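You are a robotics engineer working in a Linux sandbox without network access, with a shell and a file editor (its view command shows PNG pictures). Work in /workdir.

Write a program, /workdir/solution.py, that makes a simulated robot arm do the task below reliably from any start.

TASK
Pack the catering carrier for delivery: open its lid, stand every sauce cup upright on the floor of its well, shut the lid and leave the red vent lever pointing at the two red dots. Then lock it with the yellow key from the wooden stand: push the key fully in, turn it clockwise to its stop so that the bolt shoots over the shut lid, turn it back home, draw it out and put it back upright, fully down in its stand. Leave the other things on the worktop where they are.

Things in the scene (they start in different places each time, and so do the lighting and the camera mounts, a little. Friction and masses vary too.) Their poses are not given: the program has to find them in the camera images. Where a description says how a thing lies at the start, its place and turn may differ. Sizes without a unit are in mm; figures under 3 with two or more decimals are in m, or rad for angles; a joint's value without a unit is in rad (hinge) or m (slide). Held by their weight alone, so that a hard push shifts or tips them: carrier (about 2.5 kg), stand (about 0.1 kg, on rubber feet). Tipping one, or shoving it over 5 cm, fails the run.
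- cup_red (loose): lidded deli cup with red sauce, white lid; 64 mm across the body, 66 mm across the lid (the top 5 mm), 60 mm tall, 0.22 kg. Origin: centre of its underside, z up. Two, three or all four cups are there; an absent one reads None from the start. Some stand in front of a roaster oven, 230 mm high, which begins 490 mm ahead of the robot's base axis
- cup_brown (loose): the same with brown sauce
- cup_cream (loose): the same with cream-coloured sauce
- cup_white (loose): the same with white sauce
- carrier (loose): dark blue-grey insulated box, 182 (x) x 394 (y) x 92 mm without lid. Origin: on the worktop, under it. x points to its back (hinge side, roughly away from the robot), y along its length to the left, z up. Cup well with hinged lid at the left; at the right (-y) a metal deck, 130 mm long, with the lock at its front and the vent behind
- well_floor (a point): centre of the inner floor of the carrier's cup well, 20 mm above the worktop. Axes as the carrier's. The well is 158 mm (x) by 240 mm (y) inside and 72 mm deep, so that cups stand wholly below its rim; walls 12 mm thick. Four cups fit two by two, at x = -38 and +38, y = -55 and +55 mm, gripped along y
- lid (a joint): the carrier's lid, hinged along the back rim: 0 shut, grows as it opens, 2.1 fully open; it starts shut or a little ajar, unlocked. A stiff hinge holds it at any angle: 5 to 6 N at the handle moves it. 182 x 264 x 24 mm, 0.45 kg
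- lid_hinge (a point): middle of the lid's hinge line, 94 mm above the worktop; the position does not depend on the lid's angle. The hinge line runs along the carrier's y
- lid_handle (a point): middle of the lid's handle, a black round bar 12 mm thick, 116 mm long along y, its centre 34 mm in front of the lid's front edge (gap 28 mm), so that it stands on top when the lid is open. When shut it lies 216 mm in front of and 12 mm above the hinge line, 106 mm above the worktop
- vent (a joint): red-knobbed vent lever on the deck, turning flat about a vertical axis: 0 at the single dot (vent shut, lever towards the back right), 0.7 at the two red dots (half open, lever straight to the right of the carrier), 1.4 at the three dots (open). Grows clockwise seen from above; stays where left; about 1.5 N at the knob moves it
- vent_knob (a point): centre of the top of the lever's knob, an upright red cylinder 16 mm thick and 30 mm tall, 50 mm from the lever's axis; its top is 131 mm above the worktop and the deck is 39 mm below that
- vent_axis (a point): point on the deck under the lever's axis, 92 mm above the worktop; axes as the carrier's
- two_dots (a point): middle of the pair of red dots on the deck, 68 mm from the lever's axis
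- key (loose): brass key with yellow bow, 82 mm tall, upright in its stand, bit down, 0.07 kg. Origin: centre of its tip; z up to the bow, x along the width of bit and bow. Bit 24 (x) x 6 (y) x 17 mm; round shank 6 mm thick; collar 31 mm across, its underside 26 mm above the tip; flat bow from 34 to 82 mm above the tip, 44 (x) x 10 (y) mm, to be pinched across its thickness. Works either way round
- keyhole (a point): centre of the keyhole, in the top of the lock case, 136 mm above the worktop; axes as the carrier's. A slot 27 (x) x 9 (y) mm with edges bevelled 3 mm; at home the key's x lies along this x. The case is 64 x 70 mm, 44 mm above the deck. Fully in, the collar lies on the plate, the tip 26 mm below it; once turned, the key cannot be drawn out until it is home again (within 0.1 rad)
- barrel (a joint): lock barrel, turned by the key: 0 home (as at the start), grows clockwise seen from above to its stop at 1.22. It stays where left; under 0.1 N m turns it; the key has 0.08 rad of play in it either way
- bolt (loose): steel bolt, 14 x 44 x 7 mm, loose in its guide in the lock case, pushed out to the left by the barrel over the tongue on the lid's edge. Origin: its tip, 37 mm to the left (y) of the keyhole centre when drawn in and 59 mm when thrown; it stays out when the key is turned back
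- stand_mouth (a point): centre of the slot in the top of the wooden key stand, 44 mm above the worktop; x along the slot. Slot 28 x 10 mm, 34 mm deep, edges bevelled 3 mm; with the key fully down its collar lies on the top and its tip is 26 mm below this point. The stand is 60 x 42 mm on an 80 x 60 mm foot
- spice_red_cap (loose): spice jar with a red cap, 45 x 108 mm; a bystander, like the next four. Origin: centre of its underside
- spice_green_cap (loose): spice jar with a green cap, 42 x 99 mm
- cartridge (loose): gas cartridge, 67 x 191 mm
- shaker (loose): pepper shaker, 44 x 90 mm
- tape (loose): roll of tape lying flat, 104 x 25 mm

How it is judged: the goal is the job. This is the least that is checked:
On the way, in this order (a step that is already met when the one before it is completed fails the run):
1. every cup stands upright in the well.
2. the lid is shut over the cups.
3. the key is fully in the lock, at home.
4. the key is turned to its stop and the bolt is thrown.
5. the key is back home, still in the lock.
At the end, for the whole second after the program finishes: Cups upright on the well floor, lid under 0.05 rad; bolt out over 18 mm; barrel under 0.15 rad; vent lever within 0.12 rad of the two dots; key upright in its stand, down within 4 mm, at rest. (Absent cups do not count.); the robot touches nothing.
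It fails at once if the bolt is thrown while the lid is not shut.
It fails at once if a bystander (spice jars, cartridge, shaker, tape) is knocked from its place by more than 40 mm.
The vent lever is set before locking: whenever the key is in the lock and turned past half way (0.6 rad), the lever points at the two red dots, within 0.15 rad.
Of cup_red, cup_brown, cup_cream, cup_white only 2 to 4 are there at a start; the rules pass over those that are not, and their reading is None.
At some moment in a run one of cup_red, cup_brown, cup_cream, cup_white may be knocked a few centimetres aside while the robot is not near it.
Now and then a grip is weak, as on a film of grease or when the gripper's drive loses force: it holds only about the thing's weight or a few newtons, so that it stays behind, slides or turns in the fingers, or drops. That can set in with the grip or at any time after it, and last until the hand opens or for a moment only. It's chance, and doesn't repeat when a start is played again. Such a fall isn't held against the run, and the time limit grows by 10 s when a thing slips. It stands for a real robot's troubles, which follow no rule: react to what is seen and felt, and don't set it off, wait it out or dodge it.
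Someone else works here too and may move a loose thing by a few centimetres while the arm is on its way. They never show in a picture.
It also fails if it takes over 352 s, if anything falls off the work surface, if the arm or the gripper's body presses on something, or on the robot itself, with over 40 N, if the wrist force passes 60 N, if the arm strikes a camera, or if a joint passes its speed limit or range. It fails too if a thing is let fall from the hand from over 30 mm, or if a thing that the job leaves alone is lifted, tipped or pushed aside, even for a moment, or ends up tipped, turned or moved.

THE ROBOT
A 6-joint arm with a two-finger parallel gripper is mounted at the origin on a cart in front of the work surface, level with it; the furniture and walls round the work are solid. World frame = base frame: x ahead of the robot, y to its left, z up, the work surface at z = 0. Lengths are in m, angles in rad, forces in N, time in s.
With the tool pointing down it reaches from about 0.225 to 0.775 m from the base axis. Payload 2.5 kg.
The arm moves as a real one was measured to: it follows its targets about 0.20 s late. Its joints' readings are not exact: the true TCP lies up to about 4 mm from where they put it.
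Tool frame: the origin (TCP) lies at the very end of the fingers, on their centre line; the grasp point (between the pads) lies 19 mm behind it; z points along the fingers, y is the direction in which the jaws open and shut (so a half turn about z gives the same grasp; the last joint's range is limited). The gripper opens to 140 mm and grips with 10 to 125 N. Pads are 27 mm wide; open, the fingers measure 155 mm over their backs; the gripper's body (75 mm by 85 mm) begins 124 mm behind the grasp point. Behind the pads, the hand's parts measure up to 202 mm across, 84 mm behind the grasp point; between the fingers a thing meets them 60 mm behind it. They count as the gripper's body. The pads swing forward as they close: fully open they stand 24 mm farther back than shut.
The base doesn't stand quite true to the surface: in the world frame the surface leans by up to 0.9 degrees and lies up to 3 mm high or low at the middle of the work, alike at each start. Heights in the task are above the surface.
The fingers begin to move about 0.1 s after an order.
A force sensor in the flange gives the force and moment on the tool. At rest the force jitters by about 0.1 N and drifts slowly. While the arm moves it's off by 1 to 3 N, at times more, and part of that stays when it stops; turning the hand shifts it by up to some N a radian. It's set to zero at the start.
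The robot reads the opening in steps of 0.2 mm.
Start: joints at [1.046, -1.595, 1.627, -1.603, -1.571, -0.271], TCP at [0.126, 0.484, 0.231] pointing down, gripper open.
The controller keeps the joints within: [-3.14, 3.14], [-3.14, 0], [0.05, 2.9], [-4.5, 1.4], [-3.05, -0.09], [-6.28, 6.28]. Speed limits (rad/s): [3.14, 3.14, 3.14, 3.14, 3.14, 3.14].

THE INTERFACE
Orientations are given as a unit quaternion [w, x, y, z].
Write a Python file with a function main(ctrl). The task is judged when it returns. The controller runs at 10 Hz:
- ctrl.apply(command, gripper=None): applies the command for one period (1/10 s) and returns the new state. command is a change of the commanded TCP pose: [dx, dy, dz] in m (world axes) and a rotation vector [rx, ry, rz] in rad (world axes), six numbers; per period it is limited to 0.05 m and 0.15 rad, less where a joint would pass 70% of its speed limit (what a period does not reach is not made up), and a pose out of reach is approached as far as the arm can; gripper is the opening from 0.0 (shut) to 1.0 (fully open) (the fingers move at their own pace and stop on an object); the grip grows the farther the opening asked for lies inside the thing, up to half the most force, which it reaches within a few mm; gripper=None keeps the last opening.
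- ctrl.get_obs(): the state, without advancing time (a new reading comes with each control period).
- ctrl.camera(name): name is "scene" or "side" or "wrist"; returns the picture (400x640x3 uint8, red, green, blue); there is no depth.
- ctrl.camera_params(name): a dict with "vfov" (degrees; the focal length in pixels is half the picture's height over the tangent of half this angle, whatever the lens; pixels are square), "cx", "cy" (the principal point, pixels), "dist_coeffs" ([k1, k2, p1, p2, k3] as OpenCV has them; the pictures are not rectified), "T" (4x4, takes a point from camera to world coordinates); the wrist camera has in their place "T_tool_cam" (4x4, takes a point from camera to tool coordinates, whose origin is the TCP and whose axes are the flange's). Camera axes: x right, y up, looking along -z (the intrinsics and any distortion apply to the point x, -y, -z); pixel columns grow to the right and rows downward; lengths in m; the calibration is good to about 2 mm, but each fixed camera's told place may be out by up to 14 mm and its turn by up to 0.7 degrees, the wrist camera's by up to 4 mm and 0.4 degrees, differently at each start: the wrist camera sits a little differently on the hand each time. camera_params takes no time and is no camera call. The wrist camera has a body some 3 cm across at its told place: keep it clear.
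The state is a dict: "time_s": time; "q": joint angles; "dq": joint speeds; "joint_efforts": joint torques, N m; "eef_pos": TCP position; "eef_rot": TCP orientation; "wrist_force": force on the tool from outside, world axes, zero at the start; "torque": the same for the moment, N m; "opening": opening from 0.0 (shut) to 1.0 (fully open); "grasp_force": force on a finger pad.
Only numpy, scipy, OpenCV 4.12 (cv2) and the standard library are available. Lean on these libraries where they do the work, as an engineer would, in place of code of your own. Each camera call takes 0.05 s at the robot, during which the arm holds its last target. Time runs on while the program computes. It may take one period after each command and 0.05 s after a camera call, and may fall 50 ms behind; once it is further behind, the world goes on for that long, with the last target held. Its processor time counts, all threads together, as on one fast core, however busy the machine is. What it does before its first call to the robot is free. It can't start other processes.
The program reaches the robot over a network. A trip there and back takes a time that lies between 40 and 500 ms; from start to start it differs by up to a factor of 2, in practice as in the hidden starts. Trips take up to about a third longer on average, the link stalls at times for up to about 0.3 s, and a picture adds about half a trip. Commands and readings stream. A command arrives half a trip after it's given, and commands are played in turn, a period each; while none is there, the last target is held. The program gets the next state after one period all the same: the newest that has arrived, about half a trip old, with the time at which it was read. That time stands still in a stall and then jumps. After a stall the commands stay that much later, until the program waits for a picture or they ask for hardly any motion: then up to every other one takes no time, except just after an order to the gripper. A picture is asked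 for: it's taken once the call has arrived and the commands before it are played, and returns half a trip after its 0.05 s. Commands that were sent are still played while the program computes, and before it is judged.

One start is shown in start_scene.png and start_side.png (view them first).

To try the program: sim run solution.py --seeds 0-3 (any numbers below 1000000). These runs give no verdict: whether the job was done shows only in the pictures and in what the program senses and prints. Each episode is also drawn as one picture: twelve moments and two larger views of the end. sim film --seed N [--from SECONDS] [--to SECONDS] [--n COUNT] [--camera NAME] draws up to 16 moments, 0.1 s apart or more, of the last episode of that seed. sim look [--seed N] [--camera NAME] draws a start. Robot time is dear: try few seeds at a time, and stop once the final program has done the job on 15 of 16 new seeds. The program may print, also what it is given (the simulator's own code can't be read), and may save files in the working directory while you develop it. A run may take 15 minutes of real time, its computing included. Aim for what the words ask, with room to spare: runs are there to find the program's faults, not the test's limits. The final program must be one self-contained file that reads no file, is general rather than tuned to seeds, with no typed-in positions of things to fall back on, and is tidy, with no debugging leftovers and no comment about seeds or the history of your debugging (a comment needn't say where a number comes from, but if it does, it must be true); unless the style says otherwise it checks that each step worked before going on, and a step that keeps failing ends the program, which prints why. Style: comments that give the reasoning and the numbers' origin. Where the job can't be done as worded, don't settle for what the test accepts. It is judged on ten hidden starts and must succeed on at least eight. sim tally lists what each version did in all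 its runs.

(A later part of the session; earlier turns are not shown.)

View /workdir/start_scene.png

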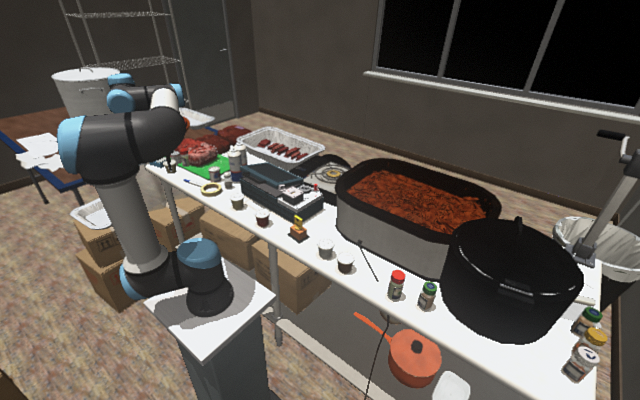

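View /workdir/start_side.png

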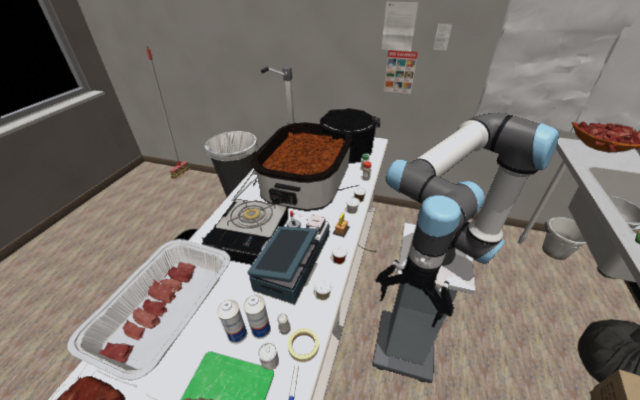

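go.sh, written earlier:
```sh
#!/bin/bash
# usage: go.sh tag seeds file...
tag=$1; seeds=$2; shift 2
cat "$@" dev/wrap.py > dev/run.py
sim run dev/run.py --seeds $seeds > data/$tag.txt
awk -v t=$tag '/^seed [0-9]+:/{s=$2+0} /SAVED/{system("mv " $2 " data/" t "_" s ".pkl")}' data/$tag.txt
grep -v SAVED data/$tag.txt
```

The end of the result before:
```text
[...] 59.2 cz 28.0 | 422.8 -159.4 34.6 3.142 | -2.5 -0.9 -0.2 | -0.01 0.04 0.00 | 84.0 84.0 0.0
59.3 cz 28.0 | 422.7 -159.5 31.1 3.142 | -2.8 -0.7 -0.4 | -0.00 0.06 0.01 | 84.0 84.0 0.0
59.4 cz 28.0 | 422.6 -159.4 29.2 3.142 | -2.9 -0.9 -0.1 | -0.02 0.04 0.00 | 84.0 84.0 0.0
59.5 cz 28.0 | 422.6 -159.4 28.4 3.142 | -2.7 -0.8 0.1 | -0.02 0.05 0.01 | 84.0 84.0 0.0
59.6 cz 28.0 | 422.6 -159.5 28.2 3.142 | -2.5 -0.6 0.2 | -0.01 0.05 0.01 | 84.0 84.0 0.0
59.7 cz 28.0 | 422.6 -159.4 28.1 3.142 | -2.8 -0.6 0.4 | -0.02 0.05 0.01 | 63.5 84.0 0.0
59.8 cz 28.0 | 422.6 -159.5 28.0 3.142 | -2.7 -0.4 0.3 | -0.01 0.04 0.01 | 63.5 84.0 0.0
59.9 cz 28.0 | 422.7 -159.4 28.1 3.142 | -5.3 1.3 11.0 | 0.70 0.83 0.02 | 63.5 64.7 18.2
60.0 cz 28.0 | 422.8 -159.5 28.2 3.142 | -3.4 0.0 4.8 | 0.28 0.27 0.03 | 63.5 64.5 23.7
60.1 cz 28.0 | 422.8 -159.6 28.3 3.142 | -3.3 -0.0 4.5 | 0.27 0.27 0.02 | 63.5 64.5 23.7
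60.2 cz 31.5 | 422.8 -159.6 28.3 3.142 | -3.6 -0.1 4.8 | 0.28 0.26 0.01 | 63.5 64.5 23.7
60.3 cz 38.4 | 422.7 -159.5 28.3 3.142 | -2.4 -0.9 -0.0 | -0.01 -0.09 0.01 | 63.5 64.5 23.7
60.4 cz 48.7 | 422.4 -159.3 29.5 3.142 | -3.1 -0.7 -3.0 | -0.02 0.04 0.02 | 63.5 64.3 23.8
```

```bash
cd /workdir; PYTHONPATH=dev python3 - <<'E'
from ed import *
rep("import itertools\n","import itertools\nfrom functools import cached_property\n")
between("    def mask(self","def peak(",'''    @cached_property
    def clear(self):
        """The picture without veiling glare; valid near things that are black or vivid.

        Such things read about 12 in their darkest channel, and what is over that is the veil.
        """
        darkest = cv2.blur(self.image.min(axis=2), (3, 3))
        veil = cv2.erode(darkest, np.ones((141, 141), np.uint8)).astype(np.float32)
        veil = cv2.blur(np.clip(veil - 12, 0, 100), (41, 41))[..., None]
        return np.maximum(self.image - veil, 0) / (1 - veil / 255)

    def mask(self, colour):
        """Colours are told by channel ratios, which shadows leave alone."""
        r, g, b = cv2.split(self.clear + 4)
        if colour == "black":
            return (np.maximum(np.maximum(r, g), b) < 60).astype(np.uint8)
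        if colour == "yellow":
            found = (g > 0.76 * r) & (g < 1.1 * r) & (b < 0.3 * g)
        elif colour == "warm":  # wood, brass and yellow
            found = (b < 0.58 * r) & (g > 0.45 * r) & (g < 1.1 * r)
        else:  # red
            found = (g < 0.45 * r) & (b < 0.45 * r) & (g - b < 0.15 * r)
        return (found & (r - b > 28)).astype(np.uint8)


''')
rep('''    eye = view.camera[:3, 3]

    def line''','''    eye, log = view.camera[:3, 3], np.log(view.clear + 20)

    def line''')
rep("view.rectify(view.log, inner), view.rectify(view.log, outer)","view.rectify(log, inner), view.rectify(log, outer)")
# lid swing
between("    def handle_grasp(","        return self.carrier @ pose(bar",'''    def handle_grasp(self, angle, give=0.0):
        """The hand on the handle (`give` nearer the hinge); the bar turns between the pads.

        The wrist leans towards the robot throughout, or the open lid would be out of reach.
        """
        bar = to_world(lid_frame(angle), HANDLE + give * X)
''')
between("            n = int(abs(goal - self.lid)","            arm.settle()",'''            s = np.linspace(0, 1, int(abs(goal - self.lid) / 0.3 / DT) + 9)[1:]  # 0.3 rad/s
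            give = 0.0
            for angle in self.lid + (goal - self.lid) * s * s * (3 - 2 * s):
                arm.step(self.handle_grasp(angle, give))
                force = (arm.wrench - zero)[:3]
                if np.linalg.norm(force) > 30 or not arm.holding:
                    self.say("the lid does not follow the hand")
                    break
                # Yield along the lid so as not to drag the carrier. With the arm's 9 N/mm this
                # undoes a tenth of the force per period, which its half second of delay allows.
                inward = force @ (self.carrier @ lid_frame(angle))[:3, 0]
                give = np.clip(give + 0.012 * MM * inward, -4 * MM, 4 * MM)
''')
rep('''    def look(self):''','''    def set_down(self, goal, speed, zero):
        """Lower a held thing until it rests, which is expected with the tool at `goal`.

        The arm is stiff (9 N/mm) and stops half a second late, so the last stretch is crept.
        """
        if self.feel(shifted(goal, 4 * MM * Z), speed, 4, zero):
            # Early, or the sensor's drift: back off and feel again from a fresh zero.
            self.move(shifted(self.target, 3 * MM * Z), speed=0.02)
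            self.settle()
            zero = self.hold(2)
        self.feel(shifted(goal, -5 * MM * Z), 0.004, 1.5, zero)

    def look(self):''')
rep('''            # Fast only as far as the cup cannot touch; one that has slid lands early.
            speed = 0.07 if self.cup_in_place(view, lean) else 0.02
            if not arm.feel(over(*slot[:2], slot[2] + 4 * MM), speed, 4, zero):
                arm.feel(over(*slot[:2], slot[2] - 2 * MM), 0.005, 1.5, zero)
''','''            speed = 0.07 if self.cup_in_place(view, lean) else 0.02  # a slid cup lands early
            arm.set_down(over(*slot), speed, arm.hold(2))
''')
rep('''                view = arm.look()
            zero = arm.hold(2)
''','''                view = arm.look()
''')
rep("arm.feel(grasp, 0.025, 2.5, arm.hold(2))","arm.set_down(grasp, 0.025, arm.hold(2))")
between("        # Slowly through the mouth","        view = arm.look()",'''        if not arm.feel(self.with_key(seat, KEY_DEPTH - 6 * MM), 0.008, 4, zero):  # the mouth
            arm.set_down(self.with_key(seat), 0.02, zero)
''')
rep('''        if key is None or arm.feel(self.with_key(key), 0.05, 6, arm.hold(1)):
            return False
        return arm.grip(10 * MM, 20)''','''        if key is None:
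            return False
        # The pads will centre and square the key; only along the slot must the hand follow it.
        grasp = self.with_key(seat @ pose(to_local(seat, key[:3, 3])[0] * X))
        return not arm.feel(grasp, 0.05, 6, arm.hold(1)) and arm.grip(11 * MM, 22)''')
rep('''        key = arm.target @ np.linalg.inv(self.key_grasp)
        zero, gap = arm.hold(2), arm.gap''','''        # A light push on the collar keeps the bit from scraping under the plate.
        key = shifted(arm.target, -0.3 * MM * Z) @ np.linalg.inv(self.key_grasp)
        zero, gap = arm.hold(2), arm.gap''')
between("            if torque > 0.25 or","        print('DBG turned'",'''            turned = -turn_between(self.with_key(key), arm.tool)[2]
            if torque > (0.25 if turned > stop - 0.06 else 0.7) or arm.gap > gap + 1.5 * MM:
                reached = turned
''')
save()
E
cat > dev/t7.py <<'E'
from off import *
import io,contextlib
def hz(v,a):
    im=(v.image*(1-a)+a*np.array([235,225,215])).astype(np.uint8);w=View(im,v.lens,v.tool);return w
for tag,A in (('c_1',(0,)),('c_2',(0,.3)),('c_3',(0,.3)),('b_11',(0,.3))):
  d,V,C,T=load(tag)
  for a in A:
    print('=====',tag,a);S=None
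    for v0 in V:
        v=hz(v0,a);p=to_local(C,v.tool[:3,3]);yaw=yaw_of(v.tool)%6.283;g=v0.o['opening']*140;held=v0.o['grasp_force']>1;z=v.tool[2,3]
        f=io.StringIO()
        with contextlib.redirect_stdout(f):
            if z>.34 and g>100: print(len(find_marks(v,C)[0]));find_lid(v,C)
            elif abs(g-32)<1: find_lid(v,C)
            elif abs(z-.26)<.002:
                find_cups(v,T,np.array([.44,v.tool[1,3],0]),.05,.21)
                if abs(v.tool[1,3]-.02)<.002: S=find_stand(v,T,np.array([.44,.02]),.1,.22)
            elif held and g>50 and abs(p[0])<.05: well_in_place(v,C)
            elif abs(g-40)<1 and p[0]>-.05: find_vent(v,C)
            elif abs(g-30)<1 and z<.14 and S is not None: fit_key(v,S@pose(.018*Z))
            elif held and g<15: key_in_place(v,v.tool@np.linalg.inv(Job.KEY_GRASP))
        if f.getvalue(): print('%.0f'%v0.t,f.getvalue().replace('\n',' ').replace('DBG',''))
E
python3 dev/t7.py | sed -E 's/([0-9]\.[0-9]{3})[0-9]+/\1/g'
```

```text
DBG calib [  1.    3.6  -0.1   1.8   2.   -6.   -0.6  -0.4   2.4   0.9  -8.7 -12.8  -5.3] 0.198
===== c_1 0
16 8  lid 0.005 3.36 2.47 1.77 
19  lid 0.005 2.43 1.67 1.09 
30 8  lid 1.895 3.39 2.44 1.87 
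32  cup [411.7 162.9   0. ] 0.77 False  cup [404.7 264.2   0. ] 0.7 False 
34  cup [ 412.7 -145.4    0. ] 0.77 False  cup [413.1 159.7   0. ] 0.68 False  stand [434.4 -43.2   1.1] 1.502 0.846 0.818 
36  cup [ 413.  -147.7    0. ] 0.72 False  cup [ 425.7 -276.6    0. ] 0.7 False 
DBG calib [  1.9   0.7  -0.3   1.5   5.5   1.1  -3.   -2.   -1.8   1.5  -1.2 -12.1   3. ] 0.174
===== c_2 0
16 8  lid 0.085 3.17 2.37 1.62 
19  lid 0.075 2.55 1.70 1.11 
30 8  lid 1.880 4.10 3.09 1.81 
32  cup [408.  175.1   0. ] 0.77 False  cup [425.  271.5   0. ] 0.76 False 
34  cup [409.2 173.1   0. ] 0.82 False  stand [438.5  -9.1   0.3] 1.386 0.857 0.987 
36  cup [ 419.8 -223.7    0. ] 0.78 False 
49  well [-0.7  0.1] 0.65 
67  well [-0.7  0.4] 0.737 
88  well [-0.6  0.2] 0.475 
101  stand [438.4  -9.1   0.3] 1.386 0.859 0.987 
106 8  lid 1.880 4.06 2.91 1.82 
109  lid 1.900 3.62 2.33 2.08 
120 8  lid 0.015 3.42 2.45 1.62 
123  vent 0.166 0.775 
131  vent 0.674 0.65 
136  key [-0.1  0.9 28.4] 0.85 
141  in place 1.220 0.628 
145  in place 1.224 0.628 
152  in place 1.224 0.628 
175  in place -0.718 2.391 
179  in place -0.718 2.393 
186  in place -0.718 2.393 
188  key [ 1.4 -0.2 22.7] 0.775 
===== c_2 0.3
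16 8  lid 0.085 3.22 2.39 1.58 
19  lid 0.075 2.56 1.69 1.03 
30 8  lid 1.880 3.64 2.64 1.74 
32  cup [408.1 175.2   0. ] 0.74 False  cup [425.1 271.4   0. ] 0.73 False 
34  cup [410.8 174.7   0. ] 0.8 False  stand [438.5  -9.    0.3] 1.384 0.859 0.987 
36  cup [ 420.1 -223.7    0. ] 0.75 False 
49  well [-0.7  0.1] 0.675 
67  well [-0.7  0.4] 0.712 
88  well [-0.6  0.2] 0.475 
101  stand [438.4  -9.    0.3] 1.384 0.859 0.987 
106 8  lid 1.880 3.60 2.46 1.72 
109  lid 1.900 3.20 2.16 1.97 
120 8  lid 0.010 3.59 2.57 1.58 
123  vent 0.168 0.7 
131  vent 0.677 0.625 
136  key [-0.5  0.8 30.6] 0.825 
141  in place 1.220 0.628 
145  in place 1.224 0.628 
152  in place 1.224 0.628 
175  in place -0.718 2.391 
179  in place -0.718 2.393 
186  in place -0.718 2.393 
188  key [ 1.2 -0.2 27.2] 0.75 
DBG calib [ -0.8   0.    2.4   1.1  -1.1  -4.9  -5.2   1.   -0.2   0.8  -7.6 -11.9  -3.4] 0.162
===== c_3 0
15 8  lid 0.080 2.72 2.60 1.80 
18  lid 0.080 2.59 1.97 1.06 
28 8  lid 1.900 3.60 3.13 1.71 
30  cup [402.4 368.3   0. ] 0.8 False 
32  cup [ 437.6 -180.     0. ] 0.75 False  stand [429.   -1.2   0.9] 1.349 0.896 0.993 
34  cup [ 409.  -309.1    0. ] 0.78 False  cup [ 424.2 -158.7    0. ] 0.68 False 
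47  well [-1.   2.3] 0.5 
66  well [-0.3  0.9] 0.537 
87  well [-0.2  1. ] 0.45 
98  stand [429.   -1.2   0.9] 1.349 0.896 0.993 
103 8  lid 1.895 3.65 3.15 1.82 
106  lid 1.900 3.89 2.35 1.87 
118 8  lid 0.015 3.35 2.62 1.78 
120  vent 0.275 0.562 
128  vent 0.673 0.662 
132  key [ 0.1  1.  26.9] 0.837 
138  in place 0.921 1.427 
141  in place 0.921 0.876 
148  in place 0.921 1.427 
160  in place 0.921 0.864 
164  in place 0.921 1.427 
171  in place 0.921 1.427 
173  key [ 0.3 -0.1 24.3] 0.85 
===== c_3 0.3
15 8  lid 0.080 2.78 2.64 1.76 
18  lid 0.080 2.59 1.98 0.99 
28 8  lid 1.895 3.15 2.79 1.65 
30  cup [402.6 368.3   0. ] 0.77 False 
32  cup [ 436.8 -179.3    0. ] 0.72 False  stand [429.   -1.1   0.9] 1.347 0.887 0.987 
34  cup [ 409.3 -309.1    0. ] 0.76 False  cup [ 424.2 -158.9    0. ] 0.62 False 
47  well [-0.9  2.2] 0.5 
66  well [-0.2  0.9] 0.5 
87  well [-0.1  1.1] 0.412 
98  stand [429.   -1.2   0.9] 1.347 0.889 0.987 
103 8  lid 1.895 3.20 2.72 1.75 
106  lid 1.900 3.59 2.18 1.75 
118 8  lid 0.015 3.51 2.71 1.73 
120  vent 0.275 0.562 
128  vent 0.676 0.65 
132  key [ 0.   1.  30.8] 0.812 
138  in place 0.921 1.427 
141  in place 0.921 0.876 
148  in place 0.921 1.427 
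160  in place 0.921 0.864 
164  in place 0.921 1.427 
171  in place 0.921 1.427 
173  key [ 0.3 -0.1 26.9] 0.8 
DBG calib [  2.    0.4  -0.5   2.    7.8  -1.5  -4.8  -1.9  -3.5   1.4  -4.6 -12.7   1.1] 0.131
===== b_11 0
16  stand [433.9 -94.6   1.3] 1.583 0.791 0.875 
18  cup [ 424.7 -205.8    0. ] 0.71 False 
21  cup [398.7 378.7   0. ] 0.7 False  cup [390. 249.   0.] 0.67 False 
23 9  lid 0.060 3.36 2.38 1.51 
26  lid 0.055 2.58 2.03 1.20 
34 9  lid 0.010 3.59 2.50 1.38 
37  vent 0.083 0.7 
45  vent 0.685 0.65 
49  key [ 0.5  0.5 30.9] 0.825 
53  in place 0.350 1.568 
58  in place 0.721 1.568 
59  in place 0.592 0.789 
76  in place 2.989 -1.086 
80  in place 2.982 -0.720 
83  in place 2.982 -0.731 
85  in place 2.982 -0.720 
94  key [-0.4 -0.4 27.1] 0.825 
===== b_11 0.3
16  stand [434.1 -94.5   1.3] 1.573 0.771 0.843 
18  cup [ 424.9 -205.9    0. ] 0.68 False 
21  cup [398.7 378.7   0. ] 0.66 False  cup [390. 249.   0.] 0.62 False 
23 9  lid 0.060 3.42 2.45 1.47 
26  lid 0.050 2.60 2.02 1.14 
34 9  lid 0.010 3.64 2.63 1.36 
37  vent 0.084 0.65 
45  vent 0.686 0.637 
49  key [ 0.5  0.7 41.3] 0.825 
53  in place 0.593 1.568 
58  in place 0.721 1.568 
59  in place 0.592 0.789 
76  in place 2.989 -0.946 
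80  in place 2.982 -0.720 
83  in place 2.982 -0.731 
85  in place 2.982 -0.720 
94  key [-0.4 -0.3 38.5] 0.787
```

```bash
cd /workdir; PYTHONPATH=dev python3 - <<'E'
from ed import *
rep("hand((-0.07, -0.01 + offset, 0.36), lean=0.35)","hand((-0.11, offset, 0.345), lean=0.5)")
rep("self.set_lid(0.0, 0.02)","self.set_lid(0.0, 0.025)")
rep('''        zero = arm.hold(1)
        if not arm.feel(grasp, 0.035, 8, zero) and''','''        self.lid, zero = angle, arm.hold(1)
        if not arm.feel(self.handle_grasp(angle), 0.035, 8, zero) and''')
save()
E
dev/go.sh d 4-7 solution.py | grep -v -e 'DBG cup' -e 'DBG carrier moved' -e 'DBG stand'| sed -E 's/([0-9]\.[0-9]{4})[0-9]+/\1/g; s/np.float64//g'
```

```text
seed 4: ran (197.48 s, 1.93 s of it while the program computed)
  peaks (forces smoothed over 0.04 s; joint_speed as a share of its limit): {'wrist_N': 12.75, 'joint_speed': 0.48}
  printed:
    DBG calib [ -1.9   0.6  -0.8   1.1   1.5  -5.7  -8.9   3.1  -0.4   0.9  -5.2 -10.4
      -6.8] 0.2561
      13.0 s  carrier found, camera calibrated
    DBG lid 0.170 2.92 2.30 1.42
    DBG lid 0.140 2.79 1.90 1.40
    DBG grip 0.0097 0.0105 22.5198
    DBG lid 1.890 3.59 2.97 2.39
      32.1 s  lid at 1.89 rad
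    DBG grasp ((3.1415), 0) 0.015
    DBG grip 0.0635 0.0642 22.0541
    DBG well [-0.7  0. ] 0.7875
    DBG placed 0.0011
      58.4 s  cups in the well: 1
    DBG grasp ((3.1415), 0) 0.015
    DBG grip 0.0635 0.0642 19.9777
    DBG well [-1.2  0.1] 0.6875
    DBG placed 0.0011
      77.0 s  cups in the well: 2
    DBG grasp ((1.9634), 0.15) -0.0017
    DBG grip 0.0635 0.0642 20.8890
    DBG well [-0.8  0.4] 0.475
    DBG placed -0.0001
      98.3 s  cups in the well: 3
    DBG grasp ((3.1415), 0.15) 0.0142
    DBG grip 0.0635 0.0642 22.6880
     107.9 s  the cup slipped as it was lifted
    DBG grasp ((3.1415), 0.15) 0.0142
    DBG grip 0.0635 0.0642 22.4454
    DBG well [-1.1 -0.2] 0.65
    DBG placed -0.0005
     128.7 s  cups in the well: 4
    DBG lid 1.890 3.64 2.98 2.32
    DBG lid 1.910 3.61 2.20 2.05
    DBG grip 0.0097 0.0105 21.9973
    DBG lid -0.005 3.00 2.30 1.94
     155.8 s  lid at -0.01 rad
    DBG vent 0.2608 0.575
    DBG grip 0.0146 0.0151 11.5415
    DBG vent 0.6893 0.6125
     166.7 s  vent at 0.69 rad
    DBG key [-0.   0.9 44.4] 0.575
    DBG key [ 0.6  0.9 43.6] 0.575
    DBG key [-0.   0.9 44.7] 0.5875
    DBG key [-0.1  0.8 44.7] 0.625
    DBG grip 0.0085 0.0093 23.9269
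    DBG in place 0.8927 0.9381
    DBG in place 45.0795 1.2346
     194.1 s  the key has shifted in the hand
    DBG held key [ -3.4  -3.6 -19.2] 0.3708
    DBG held key [ -3.4  -3.6 -19.1] 0.3708
    DBG held key [ -3.3  -3.6 -18.9] 0.3708
    DBG held key [ -3.4  -3.6 -19.7] 0.3708
    DBG held key [ -3.3  -3.6 -18.9] 0.3708
     195.8 s  giving up: the key fell from the hand
seed 5: ran (181.97 s, 1.18 s of it while the program computed)
  peaks (forces smoothed over 0.04 s; joint_speed as a share of its limit): {'wrist_N': 12.13, 'joint_speed': 0.48}; upsets: ['cup_white knocked at 58.0 s']
  printed:
    DBG calib [ -3.7  -0.5  -0.1   0.2   1.4   0.4  -5.6   5.   -1.7   0.7  -5.7 -10.5
      -5. ] 0.1277
      13.1 s  carrier found, camera calibrated
    DBG lid 0.235 3.73 2.17 1.36
    DBG lid 0.235 2.90 2.39 1.72
    DBG grip 0.0097 0.0105 22.4993
    DBG lid 1.895 4.56 3.64 2.40
      31.3 s  lid at 1.89 rad
    DBG grasp ((3.1415), 0) 0.015
    DBG grip 0.0635 0.0642 19.9698
    DBG well [-0.5  0. ] 0.6625
    DBG placed 0.0009
      56.8 s  cups in the well: 1
    DBG grasp ((3.1415), 0) 0.015
    DBG grip 0.0635 0.0642 23.1897
    DBG well [ 1.1 -0.1] 0.5875
    DBG placed 0.0010
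      75.4 s  cups in the well: 2
    DBG grasp ((3.1415), 0) 0.015
    DBG grip 0.0635 0.0642 17.6412
    DBG well [-0.1  0.2] 0.525
    DBG placed -0.0005
      96.6 s  cups in the well: 3
    DBG lid 1.895 4.68 3.82 2.34
    DBG lid 1.915 3.94 2.58 2.10
    DBG grip 0.0097 0.0105 22.3777
    DBG lid -0.000 2.96 2.30 1.78
     123.3 s  lid at -0.00 rad
    DBG vent 0.1330 0.6
    DBG grip 0.0146 0.0151 11.5492
    DBG vent 0.6854 0.6625
     134.3 s  vent at 0.69 rad
    DBG key [-0.5  1.  36.2] 0.6875
    DBG grip 0.0085 0.0093 23.9321
    DBG in place 1.0138 1.0340
    DBG in place 1.0696 1.0340
    DBG lock [-0.2087 -0.1946  -0.0009]
    DBG inserted [-0.0902  0.0017  0.2606 ] [-0.1310 -0.3251  1.1086 -0.0158 -0.1902 -0.0173]
    DBG in place 1.2472 1.0340
     154.8 s  key in the lock
    DBG turned 1.3800 1.3320 0.2587 0.0
     164.7 s  bolt thrown, key back home
    DBG in place 1.0696 0.7378
    DBG in place 1.0696 1.0340
    DBG inserted [-0.0424 -0.0402  0.0527] [ 0.4695 -0.0998   0.9014  -0.1246 -0.0321  0.0257]
    DBG in place 1.0138 1.0340
    DBG key [ 0.5 -0.1 27.6] 0.725
     180.5 s  key back in its stand
     180.5 s  done
seed 6: ran (213.48 s, 1.62 s of it while the program computed)
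  peaks (forces smoothed over 0.04 s; joint_speed as a share of its limit): {'wrist_N': 15.42, 'joint_speed': 0.48}; upsets: ['cup_red knocked at 20.5 s']
  printed:
    DBG calib [ -0.7  -0.5   3.    2.5   1.5  -7.1  -3.4   0.1  -1.5   0.7  -8.3 -10.7
      -5.4] 0.1843
      13.5 s  carrier found, camera calibrated
    DBG lid 0.085 2.98 2.20 1.54
    DBG lid 0.085 2.63 1.95 1.31
    DBG grip 0.0097 0.0105 22.4955
    DBG lid 1.900 4.50 3.61 2.66
      33.8 s  lid at 1.90 rad
    DBG grasp ((3.1415), 0) 0.015
    DBG grip 0.0635 0.0642 23.1130
    DBG well [-0.9  0.2] 0.7375
    DBG placed 0.0008
      60.5 s  cups in the well: 1
    DBG grasp ((3.1415), 0) 0.015
    DBG grip 0.0635 0.0642 21.1428
    DBG well [-1.2  0.1] 0.6875
    DBG placed 0.0008
      78.6 s  cups in the well: 2
    DBG grasp ((3.1415), 0) 0.015
    DBG grip 0.0635 0.0642 21.8065
    DBG well [ 0.9 -0.1] 0.5
    DBG placed 0.0002
      99.8 s  cups in the well: 3
    DBG grasp ((3.1415), 0) 0.015
    DBG grip 0.0635 0.0644 23.2633
    DBG well [-0.9  0. ] 0.625
    DBG placed 1.9372e-05
     126.0 s  cups in the well: 4
    DBG lid 1.905 4.53 3.57 2.54
    DBG lid 1.910 3.92 2.42 1.88
    DBG grip 0.0097 0.0105 21.9781
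    DBG lid -0.000 3.40 2.38 1.83
     152.8 s  lid at -0.00 rad
    DBG vent 0.0224 0.675
    DBG grip 0.0146 0.0151 11.4867
    DBG vent 0.6859 0.65
     164.6 s  vent at 0.69 rad
    DBG key [ 0.3  0.8 30.8] 0.825
    DBG grip 0.0085 0.0093 23.8523
    DBG in place 1.1160 1.2959
    DBG in place 1.1195 1.2968
    DBG lock [-0.1254 -0.3602  0.0012]
    DBG inserted [-0.0144  -0.0087  0.2182 ] [-0.0800  0.3280  0.5244 -0.0059  -0.1207  0.0103]
    DBG in place 1.2695 1.2968
     186.1 s  key in the lock
    DBG turned 1.4100 1.3706 0.2886 0.0001
     195.6 s  bolt thrown, key back home
    DBG in place 1.1195 1.2558
    DBG in place 1.1160 1.2959
    DBG inserted [-0.0465  -0.0649  0.0322] [ 0.3016 -0.0617  1.0618 -0.1334 -0.1160  0.0143]
    DBG in place 1.1160 1.2959
    DBG key [-0.1 -0.4 23.2] 0.825
     212.0 s  key back in its stand
     212.0 s  done
seed 7: ran (197.82 s, 1.59 s of it while the program computed)
  peaks (forces smoothed over 0.04 s; joint_speed as a share of its limit): {'wrist_N': 13.43, 'joint_speed': 0.48}; upsets: ['cup_brown knocked at 31.2 s']
  printed:
    DBG calib [ -0.7   2.7   1.9   3.1   5.5  -5.9  -5.5   1.9  -0.2   0.5  -6.1 -12.6
     -14.5] 0.1760
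      12.6 s  carrier found, camera calibrated
    DBG lid 0.105 2.88 2.53 1.41
    DBG lid 0.105 2.96 1.94 1.32
    DBG grip 0.0097 0.0105 22.5518
    DBG lid 1.895 4.39 3.50 2.50
      30.7 s  lid at 1.89 rad
    DBG grasp ((3.1415), 0) 0.015
    DBG grip 0.0635 0.0642 18.0191
    DBG well [-1.1  0.2] 0.55
    DBG placed 0.0005
      55.6 s  cups in the well: 1
    DBG grasp ((3.1415), 0) 0.015
    DBG grip 0.0635 0.0642 21.4662
    DBG well [-1.3  0.3] 0.7125
    DBG placed 0.0006
      73.3 s  cups in the well: 2
    DBG grasp ((3.1415), 0) 0.0145
    DBG grip 0.0635 0.0642 21.8721
    DBG well [-0.7  0.4] 0.55
    DBG placed -0.0002
      93.2 s  cups in the well: 3
    DBG grasp ((3.1415), 0.15) 0.0142
    DBG grip 0.0635 0.0642 22.9495
    DBG well [0.3 0. ] 0.625
    DBG placed -0.0007
     114.9 s  cups in the well: 4
    DBG lid 1.895 4.40 3.49 2.56
    DBG lid 1.915 4.00 2.45 1.99
    DBG grip 0.0097 0.0105 22.2707
    DBG lid -0.000 3.16 2.33 1.84
     140.7 s  lid at -0.00 rad
    DBG vent 0.0117 0.6125
    DBG grip 0.0146 0.0151 11.5722
    DBG vent 0.6863 0.6375
     151.9 s  vent at 0.69 rad
    DBG key [ 0.   0.4 24.8] 0.85
    DBG grip 0.0085 0.0095 24.0449
    DBG in place 1.0627 0.3621
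    DBG in place 1.2052 0.3621
    DBG lock [-0.0062  -0.2124  0.0013]
    DBG inserted [-0.3085  0.0120  0.0123] [ 0.3013 -0.0257  2.2751  -0.0285  -0.3279  0.0046]
    DBG in place 1.2830 0.3620
     171.5 s  key in the lock
    DBG turned 1.3900 1.3517 0.2728 0.0
     180.9 s  bolt thrown, key back home
    DBG in place 1.0119 -0.2763
    DBG in place 1.0625 0.3621
    DBG inserted [-0.0345 -0.0949  0.0830] [ 0.3039 -0.3258  1.0970 -0.1473 -0.1144  0.0098]
    DBG in place 1.0119 0.3621
    DBG key [ 0.4 -0.4 23.2] 0.85
     196.3 s  key back in its stand
     196.3 s  done
seed 4 drawn, picture: /workdir/pics/film_18_4.png
seed 5 drawn, picture: /workdir/pics/film_18_5.png
seed 6 drawn, picture: /workdir/pics/film_18_6.png
seed 7 drawn, picture: /workdir/pics/film_18_7.png
4 run
```

```bash
cd /workdir; python3 dev/show.py d_4 16 80 83 107.9 165 169 171 194 195.8; python3 dev/lg.py d_4 104 113 3; grep -e 'DBG stand' -e 'carrier' data/d.txt | head -30
```

View /workdir/data/m.png

```text
104.2 cz 45.2 | 447.1 -187.1 63.1 3.142 | 6.7 -0.2 0.7 | -0.00 0.08 -0.04 | 84.0 84.0 0.0
104.5 cz 30.8 | 446.6 -187.3 48.0 3.142 | 6.7 -0.6 1.0 | -0.01 0.09 -0.05 | 84.0 84.0 0.0
104.8 cz 28.4 | 446.1 -187.6 33.9 3.142 | 6.7 0.1 0.3 | -0.02 0.08 -0.06 | 84.0 84.0 0.0
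105.1 cz 28.4 | 445.9 -187.7 28.6 3.142 | 6.8 -0.1 0.4 | -0.02 0.09 -0.05 | 84.0 84.0 0.0
105.4 cz 28.4 | 446.0 -187.8 28.4 3.142 | 7.0 -0.1 0.5 | -0.03 0.09 -0.05 | 63.5 80.0 0.0
105.7 cz 28.4 | 446.1 -187.8 28.5 3.143 | 7.1 -0.3 2.2 | -0.02 -0.07 -0.03 | 63.5 64.3 22.7
106.0 cz 49.1 | 445.9 -187.7 28.8 3.143 | 6.9 -0.5 -1.6 | 0.01 0.15 -0.04 | 63.5 64.3 22.4
106.3 cz 90.5 | 445.8 -187.6 42.8 3.142 | 7.1 -0.1 -1.4 | 0.09 0.16 -0.03 | 63.5 64.5 15.4
106.6 cz 131.9 | 446.2 -188.0 81.0 3.142 | 6.7 -0.6 0.4 | -0.02 0.10 -0.06 | 63.5 63.5 0.0
106.9 cz 162.9 | 446.2 -188.1 119.9 3.142 | 7.1 0.2 0.8 | -0.01 0.10 -0.05 | 63.5 63.5 0.0
107.2 cz 166.4 | 446.2 -188.0 156.0 3.143 | 6.5 -0.3 -0.1 | -0.02 0.08 -0.05 | 63.5 63.5 0.0
107.5 cz 166.4 | 446.0 -187.8 165.7 3.142 | 6.8 -0.4 0.1 | -0.02 0.09 -0.05 | 63.5 63.5 0.0
108.1 cz 178.2 | 445.9 -187.7 166.4 3.143 | 6.8 -0.3 0.1 | -0.01 0.10 -0.04 | 140.0 63.5 0.0
108.4 cz 175.8 | 445.7 -187.7 174.4 3.142 | 6.6 0.0 0.2 | -0.00 0.15 -0.06 | 140.0 117.2 0.0
108.5 cz 152.0 | 445.6 -187.6 181.1 3.142 | 6.7 0.1 1.1 | -0.01 0.01 -0.05 | 140.0 139.9 0.0
109.0 cz 152.0 | 445.2 -187.0 165.3 3.142 | 6.7 -0.1 0.8 | -0.03 -0.24 -0.05 | 140.0 139.9 0.0
109.3 cz 152.0 | 445.0 -186.9 153.1 3.142 | 7.3 -0.2 -0.1 | -0.03 -0.22 -0.05 | 140.0 139.9 0.0
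110.0 cz 150.2 | 445.0 -186.9 152.0 3.142 | 7.0 -0.3 0.2 | -0.03 -0.23 -0.06 | 84.0 139.9 0.0
110.3 cz 111.7 | 445.6 -187.5 149.6 3.142 | 7.5 0.0 0.7 | -0.01 -0.17 -0.05 | 84.0 85.4 0.0
110.6 cz 76.4 | 446.4 -189.0 118.9 3.142 | 6.7 0.3 0.1 | -0.02 0.10 -0.05 | 84.0 84.0 0.0
110.9 cz 76.4 | 446.2 -188.8 82.7 3.142 | 6.7 -0.1 0.1 | -0.00 0.10 -0.05 | 84.0 84.0 0.0
111.2 cz 76.4 | 446.2 -188.7 76.7 3.142 | 6.9 -0.4 0.3 | -0.02 0.09 -0.06 | 84.0 84.0 0.0
111.8 cz 69.2 | 446.2 -188.8 76.3 3.142 | 6.9 -0.4 0.3 | -0.01 0.09 -0.05 | 84.0 84.0 0.0
111.9 cz 54.8 | 446.3 -188.8 75.7 3.143 | 6.8 -0.6 0.9 | -0.01 0.09 -0.05 | 84.0 84.0 0.0
112.4 cz 40.4 | 446.2 -188.8 62.5 3.143 | 6.9 -0.1 0.4 | -0.01 0.09 -0.04 | 84.0 84.0 0.0
112.7 cz 28.4 | 446.1 -188.8 49.6 3.142 | 7.2 -0.4 1.0 | -0.01 0.09 -0.05 | 84.0 84.0 0.0
113.0 cz 28.4 | 446.0 -188.7 35.7 3.142 | 6.3 -0.8 0.4 | -0.01 0.09 -0.06 | 84.0 84.0 0.0
      13.0 s  carrier found, camera calibrated
    DBG carrier moved [-0.4  0.4 -0. ] -0.0009
    DBG carrier moved [-0.2  0.  -0. ] -0.0001
    DBG stand [441.1  -4.2   0.9] 1.359 0.8790484070777893 0.9875
    DBG carrier moved [0.2 0.  0. ] -0.0028
    DBG carrier moved [-0.   0.1 -0. ] -0.0005
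    DBG stand [440.8  -4.1   0.9] 1.36 0.8408041596412659 0.76875
    DBG carrier moved [-0.   0.1 -0. ] 0.0004
    DBG carrier moved [-0.  -0.1  0. ] -0.0002
    DBG stand [441.1  -4.2   0.9] 1.358 0.877236545085907 0.9875
    DBG carrier moved [-0.2  0.  -0. ] 0.0031
    DBG carrier moved [ 0.  -0.1  0. ] 0.0009
    DBG carrier moved [ 0.7 -0.1  0. ] -0.0007
    DBG carrier moved [-0. -0. -0.] 0.0004
    DBG stand [440.9  -4.2   0.9] 1.356 0.9099760055541992 0.975
    DBG stand [440.9  -4.2   0.9] 1.357 0.9103792309761047 0.975
    DBG stand [441.   -4.2   0.9] 1.357 0.9126842617988586 0.975
    DBG stand [441.   -4.2   0.9] 1.356 0.9070761203765869 0.975
      13.1 s  carrier found, camera calibrated
    DBG carrier moved [-0.7  0.6 -0. ] -0.0004
    DBG carrier moved [0. 0. 0.] -0.0004
    DBG stand [424.5  -3.8   0.7] 1.278 0.9169312715530396 0.9875
    DBG carrier moved [ 0.3 -0.1  0. ] -0.0028
    DBG carrier moved [-0. -0.  0.] -0.0004
    DBG stand [424.3  -3.7   0.7] 1.281 0.7606669068336487 0.83125
    DBG carrier moved [-0.   0.1 -0. ] -0.0001
    DBG stand [424.5  -3.8   0.7] 1.278 0.9164674282073975 0.9875
    DBG carrier moved [-0.3  0.1 -0. ] 0.0028
    DBG carrier moved [ 0.  -0.2  0. ] -0.0001
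    DBG carrier moved [ 0.9 -0.4  0. ] 0.0004
```

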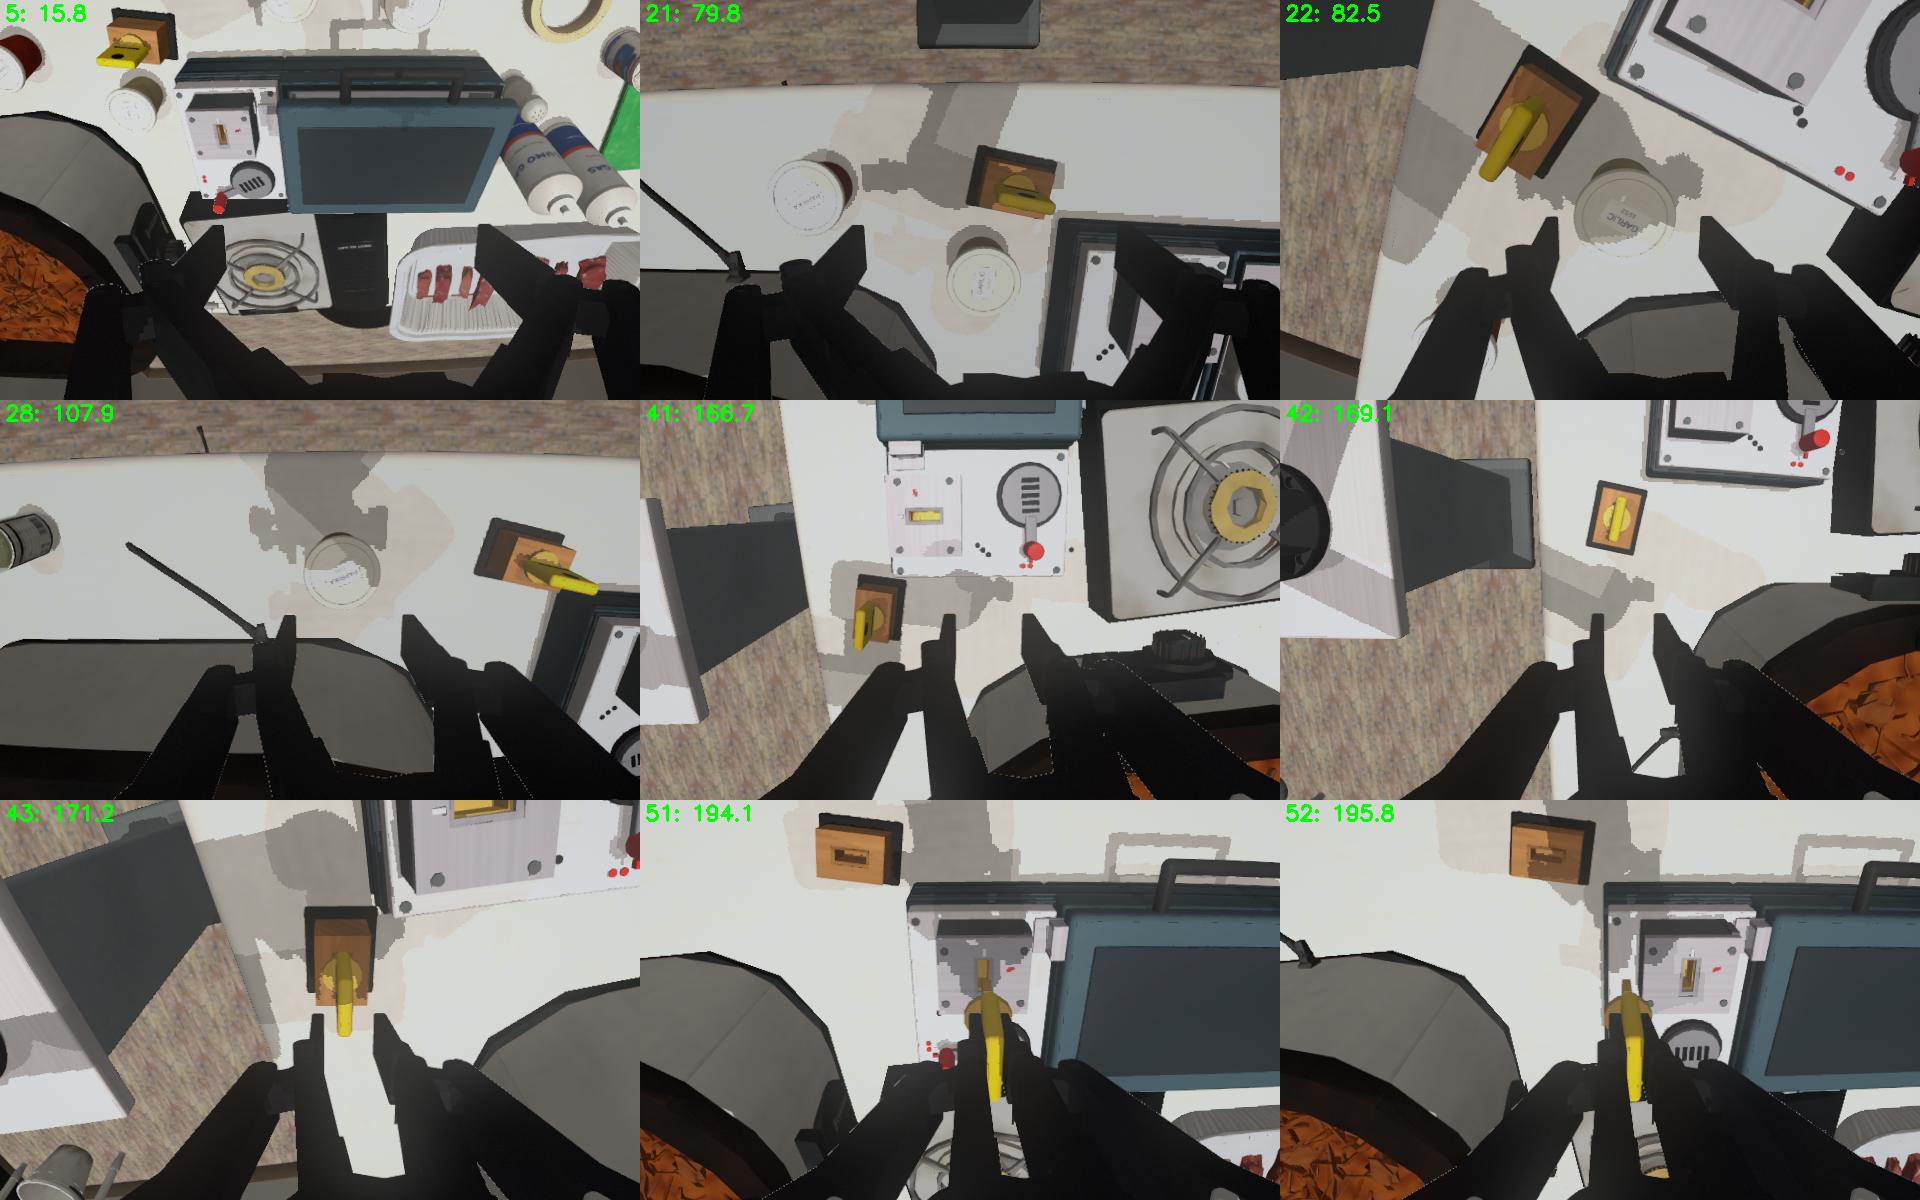

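```bash
cd /workdir; cat > dev/t8.py <<'E'
from off import *
rows=[[],[],[],[]]
for tag,ts in (('d_4',(171.2,189.5,195.8)),('d_5',(139,147)),('d_6',(169,178)),('d_7',(156,164)),('c_3',(132,141)),('b_11',(49,))):
    d=pickle.load(open('data/%s.pkl'%tag,'rb'))
    for t in ts:
        im=min(d['shots'],key=lambda s:abs(s[2]['time_s']-t))[1]
        v=View(im,None,None);r,g,b=cv2.split(im.astype('f'));c=r-b;h=(g-b)/np.maximum(c,1)
        H=cv2.applyColorMap(np.clip((h-.4)/.7*255,0,255).astype('u1'),cv2.COLORMAP_JET)[...,::-1]*(c>25)[...,None]
        veil=cv2.erode(cv2.blur(im.min(2),(3,3)),np.ones((31,31),'u1')).astype('f');s=(b-veil)/np.maximum(c,1)
        S=cv2.applyColorMap(np.clip(s*255,0,255).astype('u1'),cv2.COLORMAP_JET)[...,::-1]*(c>25)[...,None]
        m=((c>25)&(h>.78)&(h<1.15)&(s<.45))[...,None]*np.full(3,255,'u1')
        for R,x in zip(rows,(im,H,S,m)): R.append(cv2.resize(x[130:320,310:390].astype('u1'),None,fx=2,fy=2,interpolation=0))
cv2.imwrite('data/m.png',np.vstack([np.hstack(r) for r in rows])[...,::-1])
E
python3 dev/t8.py
```

View /workdir/data/m.png

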